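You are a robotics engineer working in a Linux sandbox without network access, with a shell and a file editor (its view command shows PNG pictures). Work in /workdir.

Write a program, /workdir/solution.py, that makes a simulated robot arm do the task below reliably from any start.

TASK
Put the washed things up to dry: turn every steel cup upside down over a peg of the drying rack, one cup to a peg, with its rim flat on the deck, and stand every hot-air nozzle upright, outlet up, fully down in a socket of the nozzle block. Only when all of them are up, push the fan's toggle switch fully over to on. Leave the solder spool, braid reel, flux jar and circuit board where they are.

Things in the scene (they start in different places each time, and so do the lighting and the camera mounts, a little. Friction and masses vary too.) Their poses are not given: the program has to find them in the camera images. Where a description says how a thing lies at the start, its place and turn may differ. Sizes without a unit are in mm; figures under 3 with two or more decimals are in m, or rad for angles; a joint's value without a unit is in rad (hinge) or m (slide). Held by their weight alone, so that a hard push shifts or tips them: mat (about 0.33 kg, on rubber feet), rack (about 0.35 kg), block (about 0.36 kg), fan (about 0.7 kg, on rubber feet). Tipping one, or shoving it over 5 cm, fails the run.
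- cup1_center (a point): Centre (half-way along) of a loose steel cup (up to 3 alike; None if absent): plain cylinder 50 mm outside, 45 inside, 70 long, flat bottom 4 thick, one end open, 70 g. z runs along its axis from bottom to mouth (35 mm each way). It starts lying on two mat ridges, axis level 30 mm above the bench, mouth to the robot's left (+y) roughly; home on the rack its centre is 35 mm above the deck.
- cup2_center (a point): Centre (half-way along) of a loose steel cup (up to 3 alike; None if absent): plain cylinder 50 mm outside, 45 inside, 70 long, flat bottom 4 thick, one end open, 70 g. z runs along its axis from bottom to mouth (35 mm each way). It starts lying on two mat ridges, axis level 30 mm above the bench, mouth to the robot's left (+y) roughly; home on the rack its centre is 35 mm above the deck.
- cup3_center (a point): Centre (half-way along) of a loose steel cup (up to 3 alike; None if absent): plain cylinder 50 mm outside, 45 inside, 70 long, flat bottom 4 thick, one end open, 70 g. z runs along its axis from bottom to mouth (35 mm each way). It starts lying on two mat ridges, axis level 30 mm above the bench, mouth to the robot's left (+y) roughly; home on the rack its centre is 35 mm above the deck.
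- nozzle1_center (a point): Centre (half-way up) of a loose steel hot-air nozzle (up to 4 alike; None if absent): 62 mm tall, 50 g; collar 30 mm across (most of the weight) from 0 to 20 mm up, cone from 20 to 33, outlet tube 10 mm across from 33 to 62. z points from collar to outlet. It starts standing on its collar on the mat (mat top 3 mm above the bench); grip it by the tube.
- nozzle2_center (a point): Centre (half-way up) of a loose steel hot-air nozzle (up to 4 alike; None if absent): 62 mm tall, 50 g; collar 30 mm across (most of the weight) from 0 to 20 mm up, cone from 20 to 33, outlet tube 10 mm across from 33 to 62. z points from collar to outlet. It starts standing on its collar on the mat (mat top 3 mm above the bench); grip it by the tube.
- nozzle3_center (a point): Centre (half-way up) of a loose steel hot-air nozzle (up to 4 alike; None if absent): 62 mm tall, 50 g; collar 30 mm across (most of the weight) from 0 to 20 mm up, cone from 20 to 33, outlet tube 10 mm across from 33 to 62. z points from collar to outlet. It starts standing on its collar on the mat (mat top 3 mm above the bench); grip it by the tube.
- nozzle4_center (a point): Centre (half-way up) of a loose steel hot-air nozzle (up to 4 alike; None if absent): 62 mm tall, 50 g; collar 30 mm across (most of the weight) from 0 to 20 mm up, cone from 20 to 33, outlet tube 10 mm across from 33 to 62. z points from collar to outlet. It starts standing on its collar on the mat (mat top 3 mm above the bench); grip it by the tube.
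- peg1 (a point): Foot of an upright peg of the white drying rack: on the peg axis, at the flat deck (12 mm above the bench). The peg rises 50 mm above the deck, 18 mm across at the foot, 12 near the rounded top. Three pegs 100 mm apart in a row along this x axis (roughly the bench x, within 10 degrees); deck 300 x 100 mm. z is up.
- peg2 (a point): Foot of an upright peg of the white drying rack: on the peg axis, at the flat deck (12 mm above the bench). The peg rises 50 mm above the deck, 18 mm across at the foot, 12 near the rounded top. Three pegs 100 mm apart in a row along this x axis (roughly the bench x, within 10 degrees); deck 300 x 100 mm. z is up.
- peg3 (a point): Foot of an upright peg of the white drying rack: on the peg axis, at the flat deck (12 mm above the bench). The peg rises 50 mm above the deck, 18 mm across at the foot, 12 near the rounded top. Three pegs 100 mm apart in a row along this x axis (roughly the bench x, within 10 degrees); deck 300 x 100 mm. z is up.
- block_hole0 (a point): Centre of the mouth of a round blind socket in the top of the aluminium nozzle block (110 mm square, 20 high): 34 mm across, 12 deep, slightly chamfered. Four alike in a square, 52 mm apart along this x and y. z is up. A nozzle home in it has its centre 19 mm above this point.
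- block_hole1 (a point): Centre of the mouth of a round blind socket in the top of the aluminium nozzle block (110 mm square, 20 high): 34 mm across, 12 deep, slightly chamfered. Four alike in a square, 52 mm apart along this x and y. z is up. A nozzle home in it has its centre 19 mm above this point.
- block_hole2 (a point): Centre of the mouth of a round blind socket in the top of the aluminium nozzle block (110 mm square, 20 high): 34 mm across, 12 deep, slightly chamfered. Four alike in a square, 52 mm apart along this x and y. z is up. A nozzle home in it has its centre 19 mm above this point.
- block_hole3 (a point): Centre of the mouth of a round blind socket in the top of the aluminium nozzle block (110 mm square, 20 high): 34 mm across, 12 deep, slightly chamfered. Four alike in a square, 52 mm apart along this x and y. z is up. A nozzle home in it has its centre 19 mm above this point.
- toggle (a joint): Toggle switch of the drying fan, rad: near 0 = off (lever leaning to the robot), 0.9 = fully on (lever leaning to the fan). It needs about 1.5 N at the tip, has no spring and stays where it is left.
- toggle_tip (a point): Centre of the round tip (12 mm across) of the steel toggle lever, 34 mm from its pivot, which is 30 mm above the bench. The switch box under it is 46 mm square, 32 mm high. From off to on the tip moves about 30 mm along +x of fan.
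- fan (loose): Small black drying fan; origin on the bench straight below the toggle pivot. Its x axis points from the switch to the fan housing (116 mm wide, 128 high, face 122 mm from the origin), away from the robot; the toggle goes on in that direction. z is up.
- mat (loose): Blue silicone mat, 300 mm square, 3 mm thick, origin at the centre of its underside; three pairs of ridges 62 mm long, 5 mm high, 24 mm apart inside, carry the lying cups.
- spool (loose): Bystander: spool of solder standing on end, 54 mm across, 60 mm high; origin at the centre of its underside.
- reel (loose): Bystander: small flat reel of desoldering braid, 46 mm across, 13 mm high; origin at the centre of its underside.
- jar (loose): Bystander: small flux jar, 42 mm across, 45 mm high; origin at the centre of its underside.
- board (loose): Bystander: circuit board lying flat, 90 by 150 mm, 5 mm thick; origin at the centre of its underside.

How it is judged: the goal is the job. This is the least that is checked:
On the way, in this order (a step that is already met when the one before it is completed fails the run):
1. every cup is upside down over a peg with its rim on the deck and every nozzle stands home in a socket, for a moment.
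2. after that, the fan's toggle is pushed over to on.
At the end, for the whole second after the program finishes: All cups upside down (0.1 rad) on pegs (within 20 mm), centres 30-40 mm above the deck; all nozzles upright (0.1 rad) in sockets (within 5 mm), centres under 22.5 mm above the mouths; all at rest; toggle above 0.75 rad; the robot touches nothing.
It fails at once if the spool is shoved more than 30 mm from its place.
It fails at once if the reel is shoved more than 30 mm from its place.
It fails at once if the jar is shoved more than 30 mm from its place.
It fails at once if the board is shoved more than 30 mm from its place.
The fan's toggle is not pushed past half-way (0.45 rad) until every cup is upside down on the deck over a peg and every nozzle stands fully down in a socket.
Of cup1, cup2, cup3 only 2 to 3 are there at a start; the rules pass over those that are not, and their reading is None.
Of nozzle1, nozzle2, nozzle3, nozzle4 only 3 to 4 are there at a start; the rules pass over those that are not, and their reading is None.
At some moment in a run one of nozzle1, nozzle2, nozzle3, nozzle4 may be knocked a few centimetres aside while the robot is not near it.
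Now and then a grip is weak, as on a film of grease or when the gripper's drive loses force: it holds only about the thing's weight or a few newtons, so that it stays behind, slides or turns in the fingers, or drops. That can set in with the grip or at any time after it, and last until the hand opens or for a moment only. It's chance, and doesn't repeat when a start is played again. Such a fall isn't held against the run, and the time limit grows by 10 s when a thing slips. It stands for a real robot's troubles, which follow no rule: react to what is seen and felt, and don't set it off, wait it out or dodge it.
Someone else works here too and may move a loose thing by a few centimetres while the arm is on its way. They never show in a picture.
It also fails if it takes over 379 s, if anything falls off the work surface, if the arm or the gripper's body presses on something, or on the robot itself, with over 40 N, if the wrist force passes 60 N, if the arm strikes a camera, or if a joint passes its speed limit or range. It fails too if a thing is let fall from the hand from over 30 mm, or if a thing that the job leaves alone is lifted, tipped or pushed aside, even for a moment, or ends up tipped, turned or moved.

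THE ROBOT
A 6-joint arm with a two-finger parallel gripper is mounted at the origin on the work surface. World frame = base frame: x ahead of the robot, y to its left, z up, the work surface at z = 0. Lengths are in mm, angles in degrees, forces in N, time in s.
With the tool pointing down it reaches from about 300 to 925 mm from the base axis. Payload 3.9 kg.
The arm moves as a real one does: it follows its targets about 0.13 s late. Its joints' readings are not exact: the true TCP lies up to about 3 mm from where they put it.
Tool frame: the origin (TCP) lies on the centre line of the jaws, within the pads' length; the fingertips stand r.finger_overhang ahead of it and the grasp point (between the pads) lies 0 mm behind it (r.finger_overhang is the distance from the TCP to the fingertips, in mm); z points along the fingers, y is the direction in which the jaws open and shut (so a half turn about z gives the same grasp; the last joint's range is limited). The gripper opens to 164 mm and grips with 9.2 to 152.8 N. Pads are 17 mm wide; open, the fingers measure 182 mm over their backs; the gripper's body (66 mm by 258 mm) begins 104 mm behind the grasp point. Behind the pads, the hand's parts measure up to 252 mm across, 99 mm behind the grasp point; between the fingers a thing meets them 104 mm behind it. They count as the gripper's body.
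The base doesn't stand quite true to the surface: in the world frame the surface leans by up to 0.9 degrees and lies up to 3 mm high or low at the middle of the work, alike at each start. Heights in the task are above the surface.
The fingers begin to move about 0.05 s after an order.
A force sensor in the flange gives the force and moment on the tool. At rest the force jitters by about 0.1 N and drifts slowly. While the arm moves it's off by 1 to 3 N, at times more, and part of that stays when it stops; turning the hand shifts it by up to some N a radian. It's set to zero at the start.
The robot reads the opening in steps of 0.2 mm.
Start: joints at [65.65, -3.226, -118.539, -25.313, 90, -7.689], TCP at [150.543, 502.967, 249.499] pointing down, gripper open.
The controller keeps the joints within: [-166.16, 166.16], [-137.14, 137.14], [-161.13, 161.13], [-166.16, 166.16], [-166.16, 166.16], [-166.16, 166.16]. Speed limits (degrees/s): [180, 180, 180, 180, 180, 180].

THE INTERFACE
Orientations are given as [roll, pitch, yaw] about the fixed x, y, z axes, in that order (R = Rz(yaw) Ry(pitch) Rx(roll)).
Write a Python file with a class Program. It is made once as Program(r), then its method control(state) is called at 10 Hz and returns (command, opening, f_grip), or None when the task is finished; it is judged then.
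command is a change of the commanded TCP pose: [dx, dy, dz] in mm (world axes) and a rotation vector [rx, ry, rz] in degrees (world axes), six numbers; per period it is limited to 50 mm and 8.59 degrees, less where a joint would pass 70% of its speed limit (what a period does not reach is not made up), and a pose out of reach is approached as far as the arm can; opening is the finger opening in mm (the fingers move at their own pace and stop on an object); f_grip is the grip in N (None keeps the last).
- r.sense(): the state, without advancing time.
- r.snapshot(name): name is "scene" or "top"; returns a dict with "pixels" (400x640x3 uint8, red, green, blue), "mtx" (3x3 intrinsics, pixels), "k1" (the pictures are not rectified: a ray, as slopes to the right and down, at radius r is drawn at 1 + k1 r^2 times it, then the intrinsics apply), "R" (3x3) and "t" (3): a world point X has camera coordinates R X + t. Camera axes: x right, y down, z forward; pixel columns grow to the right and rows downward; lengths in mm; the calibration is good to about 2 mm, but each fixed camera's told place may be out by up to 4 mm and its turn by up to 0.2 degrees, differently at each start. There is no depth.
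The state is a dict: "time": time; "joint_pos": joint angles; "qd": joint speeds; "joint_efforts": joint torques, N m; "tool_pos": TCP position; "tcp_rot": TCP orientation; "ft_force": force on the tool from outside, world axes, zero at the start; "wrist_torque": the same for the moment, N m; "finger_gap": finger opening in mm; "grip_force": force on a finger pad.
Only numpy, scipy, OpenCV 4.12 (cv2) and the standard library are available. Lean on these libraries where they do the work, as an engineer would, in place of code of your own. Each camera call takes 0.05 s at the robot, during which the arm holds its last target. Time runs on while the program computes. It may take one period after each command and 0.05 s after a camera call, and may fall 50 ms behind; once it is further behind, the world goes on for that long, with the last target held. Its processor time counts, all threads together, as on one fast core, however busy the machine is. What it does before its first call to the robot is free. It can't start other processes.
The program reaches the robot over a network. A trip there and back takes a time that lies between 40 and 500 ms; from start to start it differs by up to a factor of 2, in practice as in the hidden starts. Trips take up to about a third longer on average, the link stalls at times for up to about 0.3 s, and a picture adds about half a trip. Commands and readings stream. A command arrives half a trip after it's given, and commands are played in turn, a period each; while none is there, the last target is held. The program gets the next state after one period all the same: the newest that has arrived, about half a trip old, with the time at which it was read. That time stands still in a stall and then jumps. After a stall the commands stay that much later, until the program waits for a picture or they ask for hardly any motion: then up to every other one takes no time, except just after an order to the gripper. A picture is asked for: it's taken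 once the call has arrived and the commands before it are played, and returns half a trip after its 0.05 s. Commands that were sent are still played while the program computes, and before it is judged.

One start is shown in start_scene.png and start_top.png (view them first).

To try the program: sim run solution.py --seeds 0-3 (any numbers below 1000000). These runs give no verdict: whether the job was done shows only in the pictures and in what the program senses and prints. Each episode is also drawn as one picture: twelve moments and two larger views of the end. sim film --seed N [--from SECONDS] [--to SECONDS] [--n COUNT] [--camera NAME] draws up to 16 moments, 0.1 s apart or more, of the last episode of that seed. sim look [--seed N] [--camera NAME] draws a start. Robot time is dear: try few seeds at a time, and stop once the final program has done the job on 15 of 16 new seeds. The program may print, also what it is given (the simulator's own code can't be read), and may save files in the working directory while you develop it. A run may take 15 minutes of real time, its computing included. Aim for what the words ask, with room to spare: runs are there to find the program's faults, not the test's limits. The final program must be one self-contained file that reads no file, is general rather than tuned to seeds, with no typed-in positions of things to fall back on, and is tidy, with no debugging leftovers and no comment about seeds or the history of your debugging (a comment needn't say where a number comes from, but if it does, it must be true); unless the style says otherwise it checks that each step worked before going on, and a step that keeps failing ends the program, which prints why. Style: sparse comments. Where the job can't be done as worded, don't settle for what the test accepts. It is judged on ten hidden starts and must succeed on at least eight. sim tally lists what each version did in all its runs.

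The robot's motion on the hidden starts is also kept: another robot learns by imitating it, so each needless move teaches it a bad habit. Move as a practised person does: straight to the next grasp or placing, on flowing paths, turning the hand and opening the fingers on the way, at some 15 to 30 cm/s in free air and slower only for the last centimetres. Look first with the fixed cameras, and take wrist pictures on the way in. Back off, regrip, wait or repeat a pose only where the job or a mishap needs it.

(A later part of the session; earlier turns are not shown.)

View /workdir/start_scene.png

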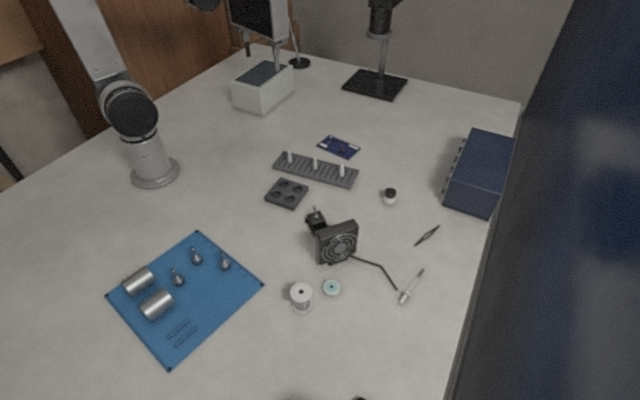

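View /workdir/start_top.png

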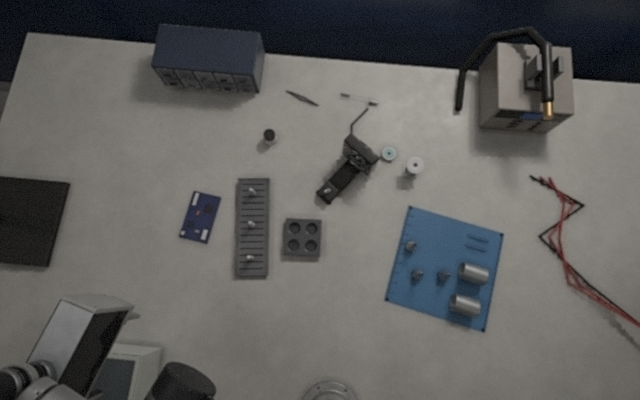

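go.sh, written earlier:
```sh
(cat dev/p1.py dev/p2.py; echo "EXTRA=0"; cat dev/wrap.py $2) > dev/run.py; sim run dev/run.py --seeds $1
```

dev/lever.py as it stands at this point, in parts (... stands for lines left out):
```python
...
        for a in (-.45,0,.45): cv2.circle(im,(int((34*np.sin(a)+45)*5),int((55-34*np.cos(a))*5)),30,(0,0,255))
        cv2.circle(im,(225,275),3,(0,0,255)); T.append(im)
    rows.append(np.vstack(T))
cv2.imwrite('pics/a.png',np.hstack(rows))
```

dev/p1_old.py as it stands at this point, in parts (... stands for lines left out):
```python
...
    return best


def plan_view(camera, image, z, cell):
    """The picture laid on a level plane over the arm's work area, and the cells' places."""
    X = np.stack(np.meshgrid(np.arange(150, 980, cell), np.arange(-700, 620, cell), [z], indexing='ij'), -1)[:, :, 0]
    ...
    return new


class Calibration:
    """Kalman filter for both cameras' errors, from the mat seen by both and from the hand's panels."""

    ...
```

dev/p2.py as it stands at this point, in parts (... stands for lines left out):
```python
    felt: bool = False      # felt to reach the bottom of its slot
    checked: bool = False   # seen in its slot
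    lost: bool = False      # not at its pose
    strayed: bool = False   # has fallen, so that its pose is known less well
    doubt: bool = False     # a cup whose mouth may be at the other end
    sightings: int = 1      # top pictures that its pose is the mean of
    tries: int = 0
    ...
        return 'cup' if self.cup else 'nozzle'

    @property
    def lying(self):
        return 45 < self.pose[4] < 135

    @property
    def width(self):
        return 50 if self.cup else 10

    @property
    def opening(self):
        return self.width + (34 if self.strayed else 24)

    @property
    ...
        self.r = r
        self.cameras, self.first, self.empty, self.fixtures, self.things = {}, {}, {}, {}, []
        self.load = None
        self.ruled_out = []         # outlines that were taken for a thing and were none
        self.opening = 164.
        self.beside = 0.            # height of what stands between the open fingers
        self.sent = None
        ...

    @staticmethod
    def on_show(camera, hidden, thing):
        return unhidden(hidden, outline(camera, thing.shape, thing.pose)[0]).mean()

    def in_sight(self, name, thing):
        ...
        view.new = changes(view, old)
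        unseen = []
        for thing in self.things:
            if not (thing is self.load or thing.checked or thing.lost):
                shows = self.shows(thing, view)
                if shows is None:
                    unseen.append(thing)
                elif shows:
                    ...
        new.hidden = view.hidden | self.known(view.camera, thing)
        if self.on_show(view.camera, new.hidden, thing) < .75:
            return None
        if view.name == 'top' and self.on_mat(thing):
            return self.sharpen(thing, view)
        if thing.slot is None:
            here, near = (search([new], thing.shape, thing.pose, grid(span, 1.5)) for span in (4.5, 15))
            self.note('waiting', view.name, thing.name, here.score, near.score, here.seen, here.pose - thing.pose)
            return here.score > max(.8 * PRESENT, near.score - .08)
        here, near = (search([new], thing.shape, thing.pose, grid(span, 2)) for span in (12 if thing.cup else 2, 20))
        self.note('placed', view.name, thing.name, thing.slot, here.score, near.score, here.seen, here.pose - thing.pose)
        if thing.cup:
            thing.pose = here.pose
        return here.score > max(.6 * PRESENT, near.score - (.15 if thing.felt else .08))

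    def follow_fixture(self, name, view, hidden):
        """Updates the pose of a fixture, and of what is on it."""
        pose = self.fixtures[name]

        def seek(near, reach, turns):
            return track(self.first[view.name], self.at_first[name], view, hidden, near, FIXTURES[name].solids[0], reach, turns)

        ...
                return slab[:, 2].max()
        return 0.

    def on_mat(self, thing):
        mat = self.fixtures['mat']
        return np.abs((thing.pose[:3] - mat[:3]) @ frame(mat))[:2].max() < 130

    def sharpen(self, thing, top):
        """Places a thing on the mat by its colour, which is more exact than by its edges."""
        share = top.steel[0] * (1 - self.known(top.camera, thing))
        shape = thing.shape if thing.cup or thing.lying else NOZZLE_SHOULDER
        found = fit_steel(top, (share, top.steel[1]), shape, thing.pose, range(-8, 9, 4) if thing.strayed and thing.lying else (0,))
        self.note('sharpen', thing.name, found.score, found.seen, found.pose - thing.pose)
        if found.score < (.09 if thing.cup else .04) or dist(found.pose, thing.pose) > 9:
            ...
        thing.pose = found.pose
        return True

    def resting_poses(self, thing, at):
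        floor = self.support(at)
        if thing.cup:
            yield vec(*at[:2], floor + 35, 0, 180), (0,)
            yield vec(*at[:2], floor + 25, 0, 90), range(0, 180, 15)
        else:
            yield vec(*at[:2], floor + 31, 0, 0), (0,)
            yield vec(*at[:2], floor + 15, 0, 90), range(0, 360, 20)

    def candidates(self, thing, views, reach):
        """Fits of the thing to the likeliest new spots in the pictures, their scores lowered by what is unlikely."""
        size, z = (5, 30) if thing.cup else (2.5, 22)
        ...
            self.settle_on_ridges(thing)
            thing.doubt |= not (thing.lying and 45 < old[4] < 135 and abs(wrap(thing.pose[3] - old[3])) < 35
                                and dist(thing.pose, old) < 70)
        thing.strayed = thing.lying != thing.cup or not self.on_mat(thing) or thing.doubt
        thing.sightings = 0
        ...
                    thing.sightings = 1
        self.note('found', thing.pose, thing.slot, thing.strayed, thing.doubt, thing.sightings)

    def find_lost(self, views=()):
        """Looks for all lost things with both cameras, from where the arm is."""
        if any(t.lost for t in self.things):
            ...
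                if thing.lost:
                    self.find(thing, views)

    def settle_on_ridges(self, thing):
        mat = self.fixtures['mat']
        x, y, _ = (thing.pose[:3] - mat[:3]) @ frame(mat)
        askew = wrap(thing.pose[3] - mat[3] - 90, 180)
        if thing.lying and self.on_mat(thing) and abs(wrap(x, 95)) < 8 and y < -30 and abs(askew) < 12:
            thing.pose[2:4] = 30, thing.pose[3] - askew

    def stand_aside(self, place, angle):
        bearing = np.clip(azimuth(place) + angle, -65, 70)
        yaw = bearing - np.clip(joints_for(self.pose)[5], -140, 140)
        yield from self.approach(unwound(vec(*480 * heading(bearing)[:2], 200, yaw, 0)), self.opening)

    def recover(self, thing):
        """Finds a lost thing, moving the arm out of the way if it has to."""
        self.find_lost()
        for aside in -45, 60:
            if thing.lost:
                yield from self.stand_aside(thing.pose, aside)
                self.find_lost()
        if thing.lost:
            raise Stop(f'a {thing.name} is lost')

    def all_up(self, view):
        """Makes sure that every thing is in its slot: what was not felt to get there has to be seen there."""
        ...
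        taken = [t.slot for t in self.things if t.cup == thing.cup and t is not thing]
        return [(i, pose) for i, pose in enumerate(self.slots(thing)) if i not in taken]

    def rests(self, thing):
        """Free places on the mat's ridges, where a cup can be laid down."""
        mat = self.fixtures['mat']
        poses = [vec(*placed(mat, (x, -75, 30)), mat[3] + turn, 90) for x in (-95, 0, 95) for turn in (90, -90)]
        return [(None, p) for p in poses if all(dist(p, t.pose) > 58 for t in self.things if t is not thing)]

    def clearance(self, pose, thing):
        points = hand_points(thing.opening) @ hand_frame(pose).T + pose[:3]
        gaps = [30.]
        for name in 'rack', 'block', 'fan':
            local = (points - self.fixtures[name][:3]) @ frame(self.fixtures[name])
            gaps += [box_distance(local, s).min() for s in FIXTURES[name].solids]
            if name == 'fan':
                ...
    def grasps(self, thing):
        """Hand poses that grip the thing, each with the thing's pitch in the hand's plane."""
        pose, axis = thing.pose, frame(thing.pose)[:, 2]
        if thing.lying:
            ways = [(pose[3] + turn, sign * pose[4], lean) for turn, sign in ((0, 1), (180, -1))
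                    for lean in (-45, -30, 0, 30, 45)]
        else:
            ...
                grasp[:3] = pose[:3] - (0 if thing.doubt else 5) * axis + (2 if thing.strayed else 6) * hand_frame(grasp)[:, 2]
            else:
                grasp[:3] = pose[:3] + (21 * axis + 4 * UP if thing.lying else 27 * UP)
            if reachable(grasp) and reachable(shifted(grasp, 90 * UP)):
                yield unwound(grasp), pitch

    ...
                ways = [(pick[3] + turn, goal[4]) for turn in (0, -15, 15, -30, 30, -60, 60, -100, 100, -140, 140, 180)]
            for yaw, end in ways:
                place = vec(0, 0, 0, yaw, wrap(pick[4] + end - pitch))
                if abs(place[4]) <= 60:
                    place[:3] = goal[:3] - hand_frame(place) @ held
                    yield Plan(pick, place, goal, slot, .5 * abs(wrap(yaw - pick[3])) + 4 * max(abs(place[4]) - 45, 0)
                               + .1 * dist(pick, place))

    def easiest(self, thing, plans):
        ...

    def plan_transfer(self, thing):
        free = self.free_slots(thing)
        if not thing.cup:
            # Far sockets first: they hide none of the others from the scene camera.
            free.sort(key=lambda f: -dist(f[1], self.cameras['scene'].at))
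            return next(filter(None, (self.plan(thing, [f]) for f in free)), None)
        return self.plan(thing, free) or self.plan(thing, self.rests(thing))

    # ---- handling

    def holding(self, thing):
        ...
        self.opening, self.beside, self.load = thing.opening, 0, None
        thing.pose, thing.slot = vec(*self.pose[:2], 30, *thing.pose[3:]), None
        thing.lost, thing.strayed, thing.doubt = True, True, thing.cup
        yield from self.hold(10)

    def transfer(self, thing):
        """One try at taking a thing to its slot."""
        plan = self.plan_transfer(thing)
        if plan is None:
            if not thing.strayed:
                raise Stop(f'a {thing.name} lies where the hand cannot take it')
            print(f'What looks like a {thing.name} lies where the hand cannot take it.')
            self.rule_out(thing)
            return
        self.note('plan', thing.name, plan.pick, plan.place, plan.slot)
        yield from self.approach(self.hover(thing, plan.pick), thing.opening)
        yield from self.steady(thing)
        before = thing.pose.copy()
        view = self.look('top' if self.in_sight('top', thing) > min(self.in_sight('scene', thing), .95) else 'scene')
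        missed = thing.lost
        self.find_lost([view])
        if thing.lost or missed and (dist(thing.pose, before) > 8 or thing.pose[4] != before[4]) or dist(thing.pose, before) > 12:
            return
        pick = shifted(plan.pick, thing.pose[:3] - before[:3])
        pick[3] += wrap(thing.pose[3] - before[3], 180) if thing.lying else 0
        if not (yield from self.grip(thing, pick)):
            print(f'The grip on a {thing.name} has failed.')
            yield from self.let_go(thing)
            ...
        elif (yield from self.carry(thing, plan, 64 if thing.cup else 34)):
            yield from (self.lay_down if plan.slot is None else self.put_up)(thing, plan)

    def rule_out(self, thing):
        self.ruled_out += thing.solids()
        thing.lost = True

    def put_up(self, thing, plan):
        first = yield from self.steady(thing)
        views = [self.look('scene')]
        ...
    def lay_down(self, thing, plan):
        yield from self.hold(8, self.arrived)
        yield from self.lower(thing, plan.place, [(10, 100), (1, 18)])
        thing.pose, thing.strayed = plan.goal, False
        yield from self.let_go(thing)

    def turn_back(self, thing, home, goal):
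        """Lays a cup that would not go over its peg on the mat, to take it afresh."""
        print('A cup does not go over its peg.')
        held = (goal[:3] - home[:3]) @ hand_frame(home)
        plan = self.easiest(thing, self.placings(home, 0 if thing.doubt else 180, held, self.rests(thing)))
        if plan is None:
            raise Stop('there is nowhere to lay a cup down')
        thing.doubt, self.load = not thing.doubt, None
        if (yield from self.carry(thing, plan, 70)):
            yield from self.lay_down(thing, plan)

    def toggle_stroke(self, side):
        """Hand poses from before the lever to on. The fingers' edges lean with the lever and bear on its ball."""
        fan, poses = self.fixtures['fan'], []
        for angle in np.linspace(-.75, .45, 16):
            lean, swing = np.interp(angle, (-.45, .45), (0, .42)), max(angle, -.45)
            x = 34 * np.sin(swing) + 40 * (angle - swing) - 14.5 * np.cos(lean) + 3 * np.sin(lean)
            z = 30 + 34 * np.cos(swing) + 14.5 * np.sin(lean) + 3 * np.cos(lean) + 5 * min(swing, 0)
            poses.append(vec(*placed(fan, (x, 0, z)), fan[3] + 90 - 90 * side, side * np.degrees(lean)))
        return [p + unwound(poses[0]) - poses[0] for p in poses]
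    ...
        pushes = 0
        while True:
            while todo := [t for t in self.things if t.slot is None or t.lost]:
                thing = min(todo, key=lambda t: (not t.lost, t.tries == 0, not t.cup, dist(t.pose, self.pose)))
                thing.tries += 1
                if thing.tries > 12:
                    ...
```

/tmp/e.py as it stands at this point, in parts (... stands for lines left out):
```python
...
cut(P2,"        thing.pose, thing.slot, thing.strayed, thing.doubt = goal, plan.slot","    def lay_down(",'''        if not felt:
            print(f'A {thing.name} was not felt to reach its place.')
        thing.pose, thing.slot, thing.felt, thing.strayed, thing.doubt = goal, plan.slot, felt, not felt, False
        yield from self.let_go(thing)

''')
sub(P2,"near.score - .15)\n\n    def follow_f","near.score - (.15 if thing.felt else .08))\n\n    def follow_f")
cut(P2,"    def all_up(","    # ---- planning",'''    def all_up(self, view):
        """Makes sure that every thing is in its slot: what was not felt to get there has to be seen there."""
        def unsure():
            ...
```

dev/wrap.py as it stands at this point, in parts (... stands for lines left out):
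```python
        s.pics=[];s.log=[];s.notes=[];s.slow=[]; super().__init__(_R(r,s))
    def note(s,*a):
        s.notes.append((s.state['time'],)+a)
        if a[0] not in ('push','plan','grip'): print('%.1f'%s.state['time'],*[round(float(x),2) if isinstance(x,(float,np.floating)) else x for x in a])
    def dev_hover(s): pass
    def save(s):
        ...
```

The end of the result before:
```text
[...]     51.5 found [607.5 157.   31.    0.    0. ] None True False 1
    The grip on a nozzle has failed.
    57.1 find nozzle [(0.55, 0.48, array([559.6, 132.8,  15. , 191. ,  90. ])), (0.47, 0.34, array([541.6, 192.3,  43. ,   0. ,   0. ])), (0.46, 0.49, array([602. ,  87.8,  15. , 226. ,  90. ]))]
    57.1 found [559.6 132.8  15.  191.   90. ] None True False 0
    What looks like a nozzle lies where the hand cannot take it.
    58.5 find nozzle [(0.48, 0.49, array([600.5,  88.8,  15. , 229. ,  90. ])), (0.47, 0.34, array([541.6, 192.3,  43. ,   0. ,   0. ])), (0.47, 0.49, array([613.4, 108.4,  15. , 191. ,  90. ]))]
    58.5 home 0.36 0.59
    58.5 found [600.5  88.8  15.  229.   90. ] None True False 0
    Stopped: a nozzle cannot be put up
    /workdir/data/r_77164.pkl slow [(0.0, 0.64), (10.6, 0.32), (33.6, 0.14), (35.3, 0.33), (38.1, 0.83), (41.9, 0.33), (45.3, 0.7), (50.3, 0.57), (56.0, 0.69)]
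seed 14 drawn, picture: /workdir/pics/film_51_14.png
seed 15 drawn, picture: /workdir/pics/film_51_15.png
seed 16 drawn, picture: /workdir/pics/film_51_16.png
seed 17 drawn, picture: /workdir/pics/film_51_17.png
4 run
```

```bash
cd /workdir; mkdir -p data/d1; mv data/r_*.pkl data/d1/; cat > dev/show2.py <<'E'
import sys,pickle
exec(open('dev/p1.py').read())
rows=[]
for spec in sys.argv[1:]:
    f,t0,n=spec.split(':'); d=pickle.load(open(f,'rb')); T=[]
    idx=[i for i,p in enumerate(d['pics']) if p['state']['time']>=float(t0)]
    idx=idx[:int(n)] if n.isdigit() else [idx[k] for k in eval(n)]
    for i in idx:
        p=d['pics'][i]; c=Camera(p['shot']); st=p['state']; Z=2.2
        c.correct(p['err'].reshape(2,6)[int(p['name']=='scene')])
        m=c.robot_mask(st['joint_pos'],true_hand(st['joint_pos']),st['finger_gap'])
        u0=c.project(vec(480,0,40))-vec(240,200)/Z
        im=cv2.convertScaleAbs(cv2.warpAffine(p['shot']['pixels'][:,:,::-1],np.array([[Z,0,-Z*u0[0]],[0,Z,-Z*u0[1]]]),(480,400),flags=2),alpha=1.3)
        for k in cv2.findContours(m,cv2.RETR_LIST,1)[0]: cv2.polylines(im,[np.int32((k-u0)*Z)],True,(0,255,0))
        for nm,q,s in p['things']:
            for u in outline(c,CUP if nm=='cup' else NOZZLE,q)[0][::2]: cv2.circle(im,np.int32((u-u0)*Z+.5),0,(0,0,255))
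        cv2.putText(im,'%d t=%.1f'%(i,st['time']),(5,20),0,.6,(0,255,255),2); T.append(im)
    while len(T)%4: T.append(im*0)
    rows+=[np.hstack(T[j:j+4]) for j in range(0,len(T),4)]
cv2.imwrite('pics/a.png',np.vstack(rows))
E
python3 dev/show2.py data/d1/r_55379.pkl:46:[0,1,4,5] data/d1/r_69531.pkl:32:4 data/d1/r_29788.pkl:32:[0,1,6,7] data/d1/r_77164.pkl:34:[0,1,2,3]
```

View /workdir/pics/a.png

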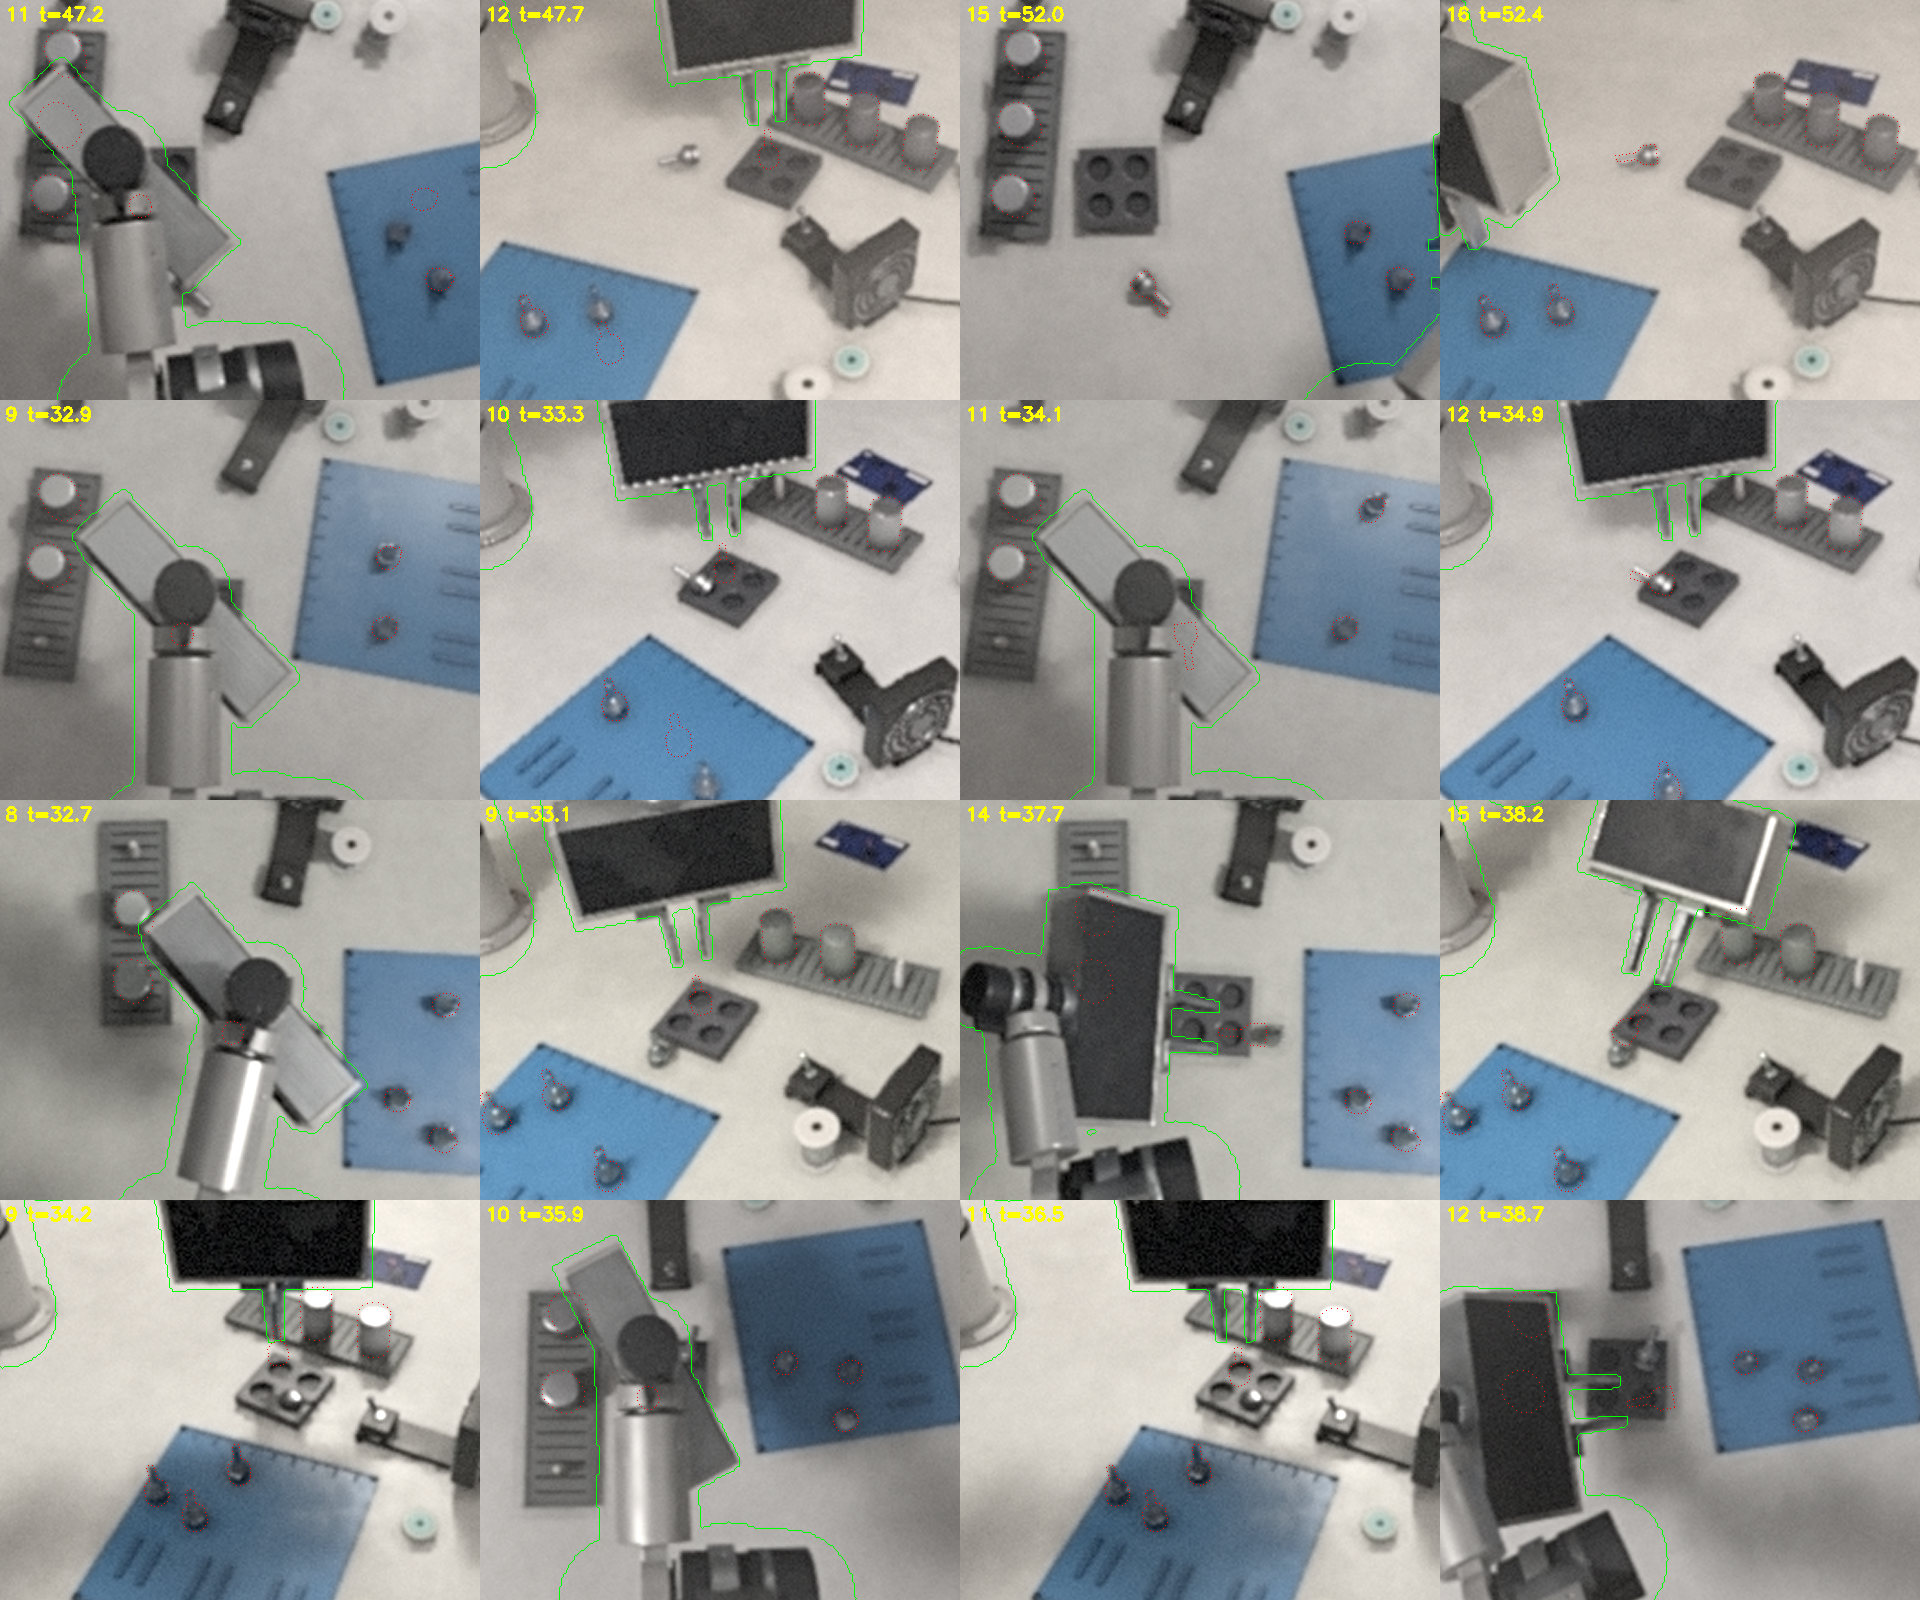

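```bash
cd /workdir; python3 - <<'E'
import pickle
d=pickle.load(open('data/d1/r_69531.pkl','rb'))
for n in d['notes']:
    if n[1] in('sharpen','waiting') and 32<n[0]<43: print(n)
print(d['pics'][12]['fix']['mat'])
E
cat > /tmp/e.py <<'E'
exec(open('dev/ed.py').read())
sub(P1,"def plan_view(",'''def fit_freely(views, shape, pose):
    """Best pose nearby, at any height and tilt."""
    for step in 4, 2, 1:
        best = max((search(views, shape, pose + vec(0, 0, 0, 0, tilt), grid(2 * step, step, np.eye(3)), vec(-3, 0, 3) * step)
                    for tilt in vec(-3, 0, 3) * step), key=lambda f: f.score)
        pose = best.pose
    return best


def plan_view(''')
sub(P1,"class Calibration:",'''def changes_since_both(view, first, ignore):
    """What is new since the first picture as well, and not to be ignored."""
    new, other, heed = copy.copy(view.new), changes(view, first), 1 - ignore
    known = first.hidden == 0
    less = known & (np.abs(other.slopes).sum(-1) < np.abs(new.slopes).sum(-1))
    new.strange = np.where(known, np.minimum(new.strange, other.strange), new.strange) * heed
    new.slopes = np.where(less[..., None], other.slopes, new.slopes) * heed[..., None]
    return new


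class Calibration:''')
sub(P2,"    strayed: bool = False   # has fallen, so that its pose is known less well\n","    strayed: bool = False   # not on the mat the way it started\n")
sub(P2,"""    @property
    def lying(self):
        return 45 < self.pose[4] < 135
""","""    @property
    def lying(self):
        return abs(self.pose[4]) == 90

    @property
    def upright(self):
        return self.pose[4] % 180 == 0
""")
sub(P2,"self.width + (34 if self.strayed else 24)","self.width + 24")
sub(P2,"        self.ruled_out = []         # outlines that were taken for a thing and were none\n","")
sub(P2,"""            if not (thing is self.load or thing.checked or thing.lost):
                shows = self.shows(thing, view)
""","""            if not (thing is self.load or thing.checked or thing.lost):
                shows = None if thing.strayed and thing.slot is None else self.shows(thing, view)
""")
sub(P2,"""        if view.name == 'top' and self.on_mat(thing):
            return self.sharpen(thing, view)
""","""        if view.name == 'top' and self.on_mat(thing.pose) and self.sharpen(thing, view):
            return True
""")
sub(P2,"""    def on_mat(self, thing):
        mat = self.fixtures['mat']
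        return np.abs((thing.pose[:3] - mat[:3])""","""    def on_mat(self, pose):
        mat = self.fixtures['mat']
        return np.abs((pose[:3] - mat[:3])""")
sub(P2,"shape = thing.shape if thing.cup or thing.lying else NOZZLE_SHOULDER","shape = CUP if thing.cup else NOZZLE_SHOULDER")
sub(P2,"thing.pose, range(-8, 9, 4) if thing.strayed and thing.lying else (0,))","thing.pose)")
cut(P2,"    def resting_poses(","    def find_lost(",'''    def new_spots(self, thing, views, reach):
        """The places where the pictures show most that is new, those near the thing's last pose preferred."""
        size, z = (5, 30) if thing.cup else (2.5, 22)
        total = count = 0
        for view in views:
            free = (1 - view.hidden).astype(np.float32)
            strange, X = plan_view(view.camera, cv2.GaussianBlur(view.strange * free, (0, 0), size), z, 5)
            total, count = total + strange, count + plan_view(view.camera, free, z, 5)[0]
        weight = total / (count + .5) / (1 + (np.linalg.norm(X - thing.pose[:3], axis=-1) / reach) ** 2)
        peaks = weight == maximum_filter(weight, 9)
        return X[peaks][np.argsort(-weight[peaks])[:3]]

    def fit_at(self, thing, views, spot, pitch):
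        """Best fit near a spot of the thing resting at that pitch."""
        half, radius = (35, 25) if thing.cup else (31, 15)
        z = half * abs(np.cos(np.radians(pitch))) + radius * np.sin(np.radians(pitch))
        headings = range(0, 180 if thing.cup and pitch == 90 else 360, 20) if pitch % 180 else (0,)
        pose = search(views, thing.shape, vec(*spot[:2], self.support(spot) + z, 0, pitch), grid(21, 3.5), headings).pose
        if pitch % 90:
            found = fit_freely(views, thing.shape, pose)
            found.score -= .03
            return found
        return fit(views, thing.shape, raised(pose, self.support(pose) + z), 6, 9 if pitch == 90 else 0, 3)

    def seen_by_both(self, thing, views, pose):
        return all(score > .8 * PRESENT and seen > .6 for view in views
                   for score, seen in zip(*edge_scores([view], thing.shape, pose, np.zeros((1, 3)))))

    def locate(self, thing, views):
        """Where a lost thing is. Unless it has merely slid on the mat, both cameras have to agree."""
        spots = self.new_spots(thing, views, 400 if thing.strayed else 200)
        usual = [self.fit_at(thing, views, spot, 90 if thing.cup else 0) for spot in spots]
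        best = max(usual, key=lambda f: f.score)
        self.note('usual', thing.name, [(round(float(f.score), 2), round(float(f.seen), 2), f.pose) for f in usual])
        if not thing.strayed and self.on_mat(best.pose) and best.score > 1.2 * PRESENT and best.seen > .4:
            return best
        clear = [s for s in spots if all(unhidden(v.hidden, v.camera.project(s)) for v in views)]
        fits = usual + [self.fit_at(thing, views, spot, pitch) for i, spot in enumerate(clear)
                        for pitch in ((180, 120, 150) if thing.cup else (90, 30, 60))[:1 if i else 3]]
        self.note('find', thing.name, [(round(float(f.score), 2), round(float(f.seen), 2), f.pose, self.seen_by_both(thing, views, f.pose)) for f in sorted(fits, key=lambda f: -f.score)[:4]])
        return max((f for f in fits if f.score > 1.2 * PRESENT and self.seen_by_both(thing, views, f.pose)),
                   key=lambda f: f.score, default=None)

    def find(self, thing, views):
        """Searches a top and a scene picture for a lost thing."""
        new = [changes_since_both(v, self.first[v.name], self.known(v.camera, grow=2)) for v in views]
        best, old = self.locate(thing, new), thing.pose
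        for slot, pose in self.free_slots(thing):
            if dist(pose, best.pose if best else old) < 25:
                home = search(new, thing.shape, pose, grid(12 if thing.cup else 2, 1))
                self.note('home', home.score, home.seen)
                if home.seen > .7 and home.score > (best.score - .02 if best else .8 * PRESENT):
                    thing.pose, thing.slot, thing.checked, thing.lost = home.pose, slot, True, False
                    return
        if not best:
            return
        thing.pose, thing.slot = best.pose, None
        thing.lost = thing.felt = thing.checked = False
        if thing.cup:
            if thing.lying and abs(wrap(best.pose[3] - old[3])) > 90:
                thing.pose = flipped(best.pose)
            self.settle_on_ridges(thing)
            thing.doubt |= thing.strayed or not thing.lying or abs(wrap(thing.pose[3] - old[3])) > 40
        thing.strayed = not (self.on_mat(thing.pose) and (thing.lying if thing.cup else thing.upright))
        thing.sightings = int(self.on_show(views[0].camera, views[0].hidden, thing) > .9)
        if thing.sightings and not thing.strayed:
            self.sharpen(thing, views[0])
        self.note('found', thing.pose, thing.slot, thing.strayed, thing.doubt, thing.sightings)

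    def settle_on_ridges(self, thing):
        mat = self.fixtures['mat']
        x, y, _ = (thing.pose[:3] - mat[:3]) @ frame(mat)
        askew = wrap(thing.pose[3] - mat[3] - 90, 180)
        if thing.lying and self.on_mat(thing.pose) and abs(wrap(x, 95)) < 8 and y < -30 and abs(askew) < 12:
            thing.pose[2:4] = 30, thing.pose[3] - askew

''')
cut(P2,"    def settle_on_ridges(self, thing):\n        mat = self.fixtures['mat']\n        x, y, _ = (thing.pose[:3] - mat[:3]) @ frame(mat)\n        askew = wrap(thing.pose[3] - mat[3] - 90, 180)\n        if thing.lying and self.on_mat(thing) ","    def stand_aside(")
cut(P2,"    def recover(","    def all_up(",'''    def recover(self, thing):
        """Finds a lost thing, with the arm out of the cameras' way."""
        for aside in 45, -50, 110:
            yield from self.stand_aside(thing.pose, aside)
            self.find_lost()
            if not thing.lost:
                return
        raise Stop(f'a {thing.name} is lost')

''')
cut(P2,"    def rests(","    def clearance(",'''    def rests(self, thing):
        """Free places on the mat to put a thing down: a cup on ridges, a nozzle upright enough to right itself."""
        mat = self.fixtures['mat']
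        if thing.cup:
            poses = [vec(*placed(mat, (x, -75, 30)), mat[3] + turn, 90) for x in (-95, 0, 95) for turn in (90, -90)]
        else:
            poses = [vec(*placed(mat, (x, y, z)), 0, tilt) for x in (-80, 0, 80) for y in (10, 80)
                     for tilt, z in ((0, 34), (-25, 37.5), (25, 37.5))]
        return [(None, p) for p in poses if all(dist(p, t.pose) > 58 for t in self.things if t is not thing)]

''')
cut(P2,"        if thing.lying:\n            ways","            if reachable(grasp)",'''        if thing.upright:
            ways = [(yaw, pose[4], lean) for yaw in range(-180, 180, 15) for lean in ((-45, 0, 45) if thing.cup else (0,))]
        else:
            ways = [(pose[3] + turn, sign * pose[4], lean) for turn, sign in ((0, 1), (180, -1))
                    for lean in range(-45, 46, 15)]
        for yaw, pitch, lean in ways:
            grasp = vec(0, 0, 0, yaw, lean)
            if thing.cup:
                grasp[:3] = pose[:3] - (0 if thing.doubt else 5) * axis + (2 if thing.strayed else 6) * hand_frame(grasp)[:, 2]
            else:
                grasp[:3] = pose[:3] + (27 * UP if thing.upright else 21 * axis + 3 * UP)
''')
sub(P2,"""                    yield Plan(pick, place, goal, slot, .5 * abs(wrap(yaw - pick[3])) + 4 * max(abs(place[4]) - 45, 0)
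                               + .1 * dist(pick, place))""","""                    yield Plan(pick, place, goal, slot, .5 * abs(wrap(yaw - pick[3])) + 4 * max(abs(place[4]) - 45, 0)
                               + .1 * dist(pick, place) + abs(wrap(end, 90)))""")
sub(P2,"if abs(place[4]) <= 60:","if abs(place[4]) <= 65:")
cut(P2,"        if not thing.cup:\n            # Far","    # ---- handling",'''        if thing.cup:
            return self.plan(thing, free) or self.plan(thing, self.rests(thing))
        if not thing.upright:
            return self.plan(thing, self.rests(thing))
        # Far sockets first: they hide none of the others from the scene camera.
        free.sort(key=lambda f: -dist(f[1], self.cameras['scene'].at))
        return next(filter(None, (self.plan(thing, [f]) for f in free)), None)

''')
cut(P2,"        if plan is None:\n            if not thing.strayed","        if not (yield from self.grip(",'''        if plan is None:
            raise Stop(f'a {thing.name} lies where the hand cannot take it')
        self.note('plan', thing.name, plan.pick, plan.place, plan.slot)
        yield from self.approach(self.hover(thing, plan.pick), thing.opening)
        pick, before = plan.pick, thing.pose.copy()
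        if not thing.strayed:
            yield from self.steady(thing)
            view = self.look('top' if self.in_sight('top', thing) > min(self.in_sight('scene', thing), .95) else 'scene')
            missed = thing.lost
            self.find_lost([view])
            if missed or dist(thing.pose, before) > 12:
                return
            pick = pick + thing.pose - before
''')
sub(P2,"""            yield from self.let_go(thing)
            thing.lost = True
""","""            yield from self.let_go(thing)
            thing.lost = thing.strayed = True
""")
cut(P2,"    def rule_out(","    def put_up(")
sub(P2,"""        thing.pose, thing.strayed = plan.goal, False
        yield from self.let_go(thing)
""","""        thing.pose, thing.strayed, thing.lost = plan.goal, False, not thing.cup
        yield from self.let_go(thing)
""")
sub(P2,"key=lambda t: (not t.lost, t.tries == 0, not t.cup, dist(t.pose, self.pose)))","key=lambda t: (t.tries == 0, t.lost, not t.cup, dist(t.pose, self.pose)))")
sub(P2,"        yield from self.hold(10)\n","")
sub(P2,"pick = pick + thing.pose - before","pick = pick + (thing.pose - before) * (1, 1, 1, thing.cup, 0)")
E
python3 /tmp/e.py; grep -n "on_mat(thing)" dev/p2.py; sed -i "s/('push','plan','grip')/('push','grip')/" dev/wrap.py
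bash dev/go.sh 14-17 dev/drop.py > /tmp/o.txt; grep -v "fixture\|calib\|sharpen\|waiting\|moved .* [01]\|placed\|touch cup" /tmp/o.txt | cut -c1-260
```

```text
(32.8667, 'sharpen', 'nozzle', np.float64(0.08901560756304358), np.float64(1.0), array([ 0.75, -0.75,  0.  ,  0.  ,  0.  ]))
(32.8667, 'sharpen', 'nozzle', np.float64(0.06581634933880215), np.float64(1.0), array([1.75, 5.25, 0.  , 0.  , 0.  ]))
(33.275, 'waiting', 'scene', 'nozzle', np.float64(0.49514224712665267), np.float64(0.49514224712665267), np.float64(1.0), array([ 0. , -1.5,  0. ,  0. ,  0. ]))
(33.275, 'waiting', 'scene', 'nozzle', np.float64(0.020601898431777954), np.float64(0.029953669756650925), np.float64(1.0), array([0. , 1.5, 0. , 0. , 0. ]))
(33.275, 'sharpen', 'nozzle', np.float64(0.00017368846438756727), np.float64(1.0), array([-9.25, 10.5 ,  0.  ,  0.  ,  0.  ]))
(34.15, 'sharpen', 'nozzle', np.float64(0.08717697357114476), np.float64(1.0), array([ 0.75, -1.25,  0.  ,  0.  ,  0.  ]))
(34.15, 'sharpen', 'nozzle', np.float64(0.016040132164473423), np.float64(1.0), array([ 10.5, -10.5,   0. ,   0. ,   0. ]))
(34.85, 'waiting', 'scene', 'nozzle', np.float64(0.49999483548677887), np.float64(0.49999483548677887), np.float64(1.0), array([0., 0., 0., 0., 0.]))
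(34.85, 'sharpen', 'nozzle', np.float64(0.024626802773683485), np.float64(1.0), array([ 10.5, -10.5,   0. ,   0. ,   0. ]))
(37.7333, 'sharpen', 'nozzle', np.float64(0.11034190510018692), np.float64(1.0), array([-0.25, -1.75,  0.  ,  0.  ,  0.  ]))
(37.7333, 'waiting', 'top', 'nozzle', np.float64(0.2731924459967815), np.float64(0.3301330262964422), np.float64(1.0), array([-1.5,  3. ,  0. ,  0. ,  0. ]))
(37.7333, 'sharpen', 'nozzle', np.float64(0.04730268830650924), np.float64(1.0), array([  9. , -10.5,   0. ,   0. ,   0. ]))
(38.2167, 'waiting', 'scene', 'nozzle', np.float64(0.5012117239145132), np.float64(0.5012117239145132), np.float64(1.0), array([1.5, 0. , 0. , 0. , 0. ]))
(38.2167, 'waiting', 'scene', 'nozzle', np.float64(0.5709018707275391), np.float64(0.5709018707275391), np.float64(1.0), array([0., 0., 0., 0., 0.]))
(38.2167, 'sharpen', 'nozzle', np.float64(0.04739728027510585), np.float64(1.0), array([  8.5, -10.5,   0. ,   0. ,   0. ]))
(41.7583, 'sharpen', 'nozzle', np.float64(0.09244837141549868), np.float64(1.0), array([-0.5 , -1.75,  0.  ,  0.  ,  0.  ]))
(41.7583, 'sharpen', 'nozzle', np.float64(0.028304800677117395), np.float64(1.0), array([  9. , -10.5,   0. ,   0. ,   0. ]))
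(42.1667, 'waiting', 'scene', 'nozzle', np.float64(0.4968272282527043), np.float64(0.4968272282527043), np.float64(1.0), array([1.5, 0. , 0. , 0. , 0. ]))
(42.1667, 'sharpen', 'nozzle', np.float64(0.028006574936891127), np.float64(1.0), array([  9. , -10.5,   0. ,   0. ,   0. ]))
[ 531.75795502 -245.82566884    0.           -8.42281785    0.        ]
seed 14: ran (46.83 s, 1.15 s of it while the program computed)
  peaks (forces smoothed over 0.04 s; joint_speed as a share of its limit): {'wrist_N': 23.81, 'joint_speed': 0.47}
  printed:
    0.9 plan cup [ 338.03 -393.06   25.76  -77.01   45.  ] [475.91 253.16  47.76 -77.01 -45.  ] 0
    15.3 plan cup [ 523.11 -352.15   25.76  -77.51   45.  ] [578.06 245.99  47.76 -77.51 -45.  ] 1
    26.7 plan cup [ 429.74 -376.33   25.76  -77.51   45.  ] [678.   242.5   47.76 -77.51 -45.  ] 2
    38.0 plan nozzle [ 452.54 -201.58   61.    -45.      0.  ] [472.69 138.23  66.   -45.     0.  ] 1
    TEST DROP 44.125 [467.36  47.62 138.88 -45.     0.  ]
    A nozzle has fallen.
    Traceback (most recent call last):
      File "/workdir/dev/run.py", line 1486, in control
        try: c=super().control(st)
               ~~~~~~~~~~~~~~~^^^^
      File "/workdir/dev/run.py", line 769, in control
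        next(self.steps)
        ~~~~^^^^^^^^^^^^
      File "/workdir/dev/run.py", line 1454, in job
        yield from (self.recover if thing.lost else self.transfer)(thing)
      File "/workdir/dev/run.py", line 1357, in transfer
        elif (yield from self.carry(thing, plan, 64 if thing.cup else 34)):
              ^^^^^^^^^^^^^^^^^^^^^^^^^^^^^^^^^^^^^^^^^^^^^^^^^^^^^^^^^^^
      File "/workdir/dev/run.py", line 1504, in carry
        return (yield from super().carry(thing,plan,h))
                ^^^^^^^^^^^^^^^^^^^^^^^^^^^^^^^^^^^^^^
      File "/workdir/dev/run.py", line 1328, in carry
        yield from self.dropped(thing)
    TypeError: 'NoneType' object is not iterable
    
    /workdir/data/r_55379.pkl slow [(0.0, 0.71), (11.9, 0.23)]
seed 15: ran (36.79 s, 1.12 s of it while the program computed)
  peaks (forces smoothed over 0.04 s; joint_speed as a share of its limit): {'wrist_N': 23.94, 'joint_speed': 0.51}; upsets: ['nozzle4 knocked at 33.6 s']
  printed:
    0.8 plan cup [ 520.   -312.55   25.76   81.58  -45.  ] [613.57 253.26  47.76  81.58  45.  ] 2
    13.9 plan cup [ 614.24 -327.31   25.76   81.58  -45.  ] [514.41 259.91  47.76  81.58  45.  ] 1
    A cup has stayed behind.
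    19.8 plan cup [ 614.24 -329.06   25.76   81.58  -45.  ] [514.41 259.91  47.76  81.58  45.  ] 1
    28.0 plan nozzle [ 518.83 -149.61   61.    135.      0.  ] [433.52  78.27  66.   135.     0.  ] 1
    TEST DROP 33.6 [444.36  49.32 130.06 135.     0.  ]
    A nozzle does not show where it should be.
    A nozzle has fallen.
    Traceback (most recent call last):
      File "/workdir/dev/run.py", line 1486, in control
        try: c=super().control(st)
               ~~~~~~~~~~~~~~~^^^^
      File "/workdir/dev/run.py", line 769, in control
        next(self.steps)
        ~~~~^^^^^^^^^^^^
      File "/workdir/dev/run.py", line 1454, in job
        yield from (self.recover if thing.lost else self.transfer)(thing)
      File "/workdir/dev/run.py", line 1358, in transfer
        yield from (self.lay_down if plan.slot is None else self.put_up)(thing, plan)
      File "/workdir/dev/run.py", line 1366, in put_up
        yield from self.dropped(thing)
    TypeError: 'NoneType' object is not iterable
    
    /workdir/data/r_69531.pkl slow [(0.0, 0.71), (10.9, 0.18)]
seed 16: ran (33.01 s, 1.21 s of it while the program computed)
  peaks (forces smoothed over 0.04 s; joint_speed as a share of its limit): {'wrist_N': 21.41, 'joint_speed': 0.49}; upsets: ['rack was moved 20 mm at 3.4 s']
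  printed:
    0.8 plan cup [ 333.23 -386.11   25.76  -87.95   45.  ] [466.49 146.54  47.76 -87.95 -45.  ] 0
    The rack has been moved.
    14.8 plan cup [ 526.05 -368.97   25.76  -87.95   45.  ] [584.72 153.38  47.76 -87.95 -45.  ] 1
    25.1 plan nozzle [ 438.79 -188.08   61.    -45.      0.  ] [437.94   5.97  66.   -45.     0.  ] 1
    TEST DROP 30.0917 [ 438.5  -102.33  139.87  -45.      0.  ]
    A nozzle has fallen.
    Traceback (most recent call last):
      File "/workdir/dev/run.py", line 1486, in control
        try: c=super().control(st)
               ~~~~~~~~~~~~~~~^^^^
      File "/workdir/dev/run.py", line 769, in control
        next(self.steps)
        ~~~~^^^^^^^^^^^^
      File "/workdir/dev/run.py", line 1454, in job
        yield from (self.recover if thing.lost else self.transfer)(thing)
      File "/workdir/dev/run.py", line 1357, in transfer
        elif (yield from self.carry(thing, plan, 64 if thing.cup else 34)):
              ^^^^^^^^^^^^^^^^^^^^^^^^^^^^^^^^^^^^^^^^^^^^^^^^^^^^^^^^^^^
      File "/workdir/dev/run.py", line 1504, in carry
        return (yield from super().carry(thing,plan,h))
                ^^^^^^^^^^^^^^^^^^^^^^^^^^^^^^^^^^^^^^
      File "/workdir/dev/run.py", line 1328, in carry
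        yield from self.dropped(thing)
    TypeError: 'NoneType' object is not iterable
    
    /workdir/data/r_29788.pkl slow [(0.0, 0.7), (6.1, 0.24), (11.5, 0.2)]
seed 17: ran (32.35 s, 1.3 s of it while the program computed)
  peaks (forces smoothed over 0.04 s; joint_speed as a share of its limit): {'wrist_N': 22.01, 'joint_speed': 0.46}
  printed:
    0.9 plan cup [ 502.42 -264.71   25.76  100.3   -45.  ] [480.76 218.53  47.76 100.3   45.  ] 1
    13.8 plan cup [ 599.62 -256.3    25.76  100.3   -45.  ] [583.24 215.53  47.76 100.3   45.  ] 2
    23.8 plan nozzle [626.98 -50.26  61.   120.     0.  ] [483.54  98.01  66.   120.     0.  ] 1
    TEST DROP 28.8333 [517.71  62.82 136.16 120.     0.  ]
    A nozzle has fallen.
    Traceback (most recent call last):
      File "/workdir/dev/run.py", line 1486, in control
        try: c=super().control(st)
               ~~~~~~~~~~~~~~~^^^^
      File "/workdir/dev/run.py", line 769, in control
        next(self.steps)
        ~~~~^^^^^^^^^^^^
      File "/workdir/dev/run.py", line 1454, in job
        yield from (self.recover if thing.lost else self.transfer)(thing)
      File "/workdir/dev/run.py", line 1358, in transfer
        yield from (self.lay_down if plan.slot is None else self.put_up)(thing, plan)
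      File "/workdir/dev/run.py", line 1366, in put_up
        yield from self.dropped(thing)
    TypeError: 'NoneType' object is not iterable
    
    /workdir/data/r_77164.pkl slow [(0.0, 0.69), (10.6, 0.35), (29.7, 0.15)]
seed 14 drawn, picture: /workdir/pics/film_55_14.png
seed 15 drawn, picture: /workdir/pics/film_55_15.png
seed 16 drawn, picture: /workdir/pics/film_55_16.png
seed 17 drawn, picture: /workdir/pics/film_55_17.png
4 run
```

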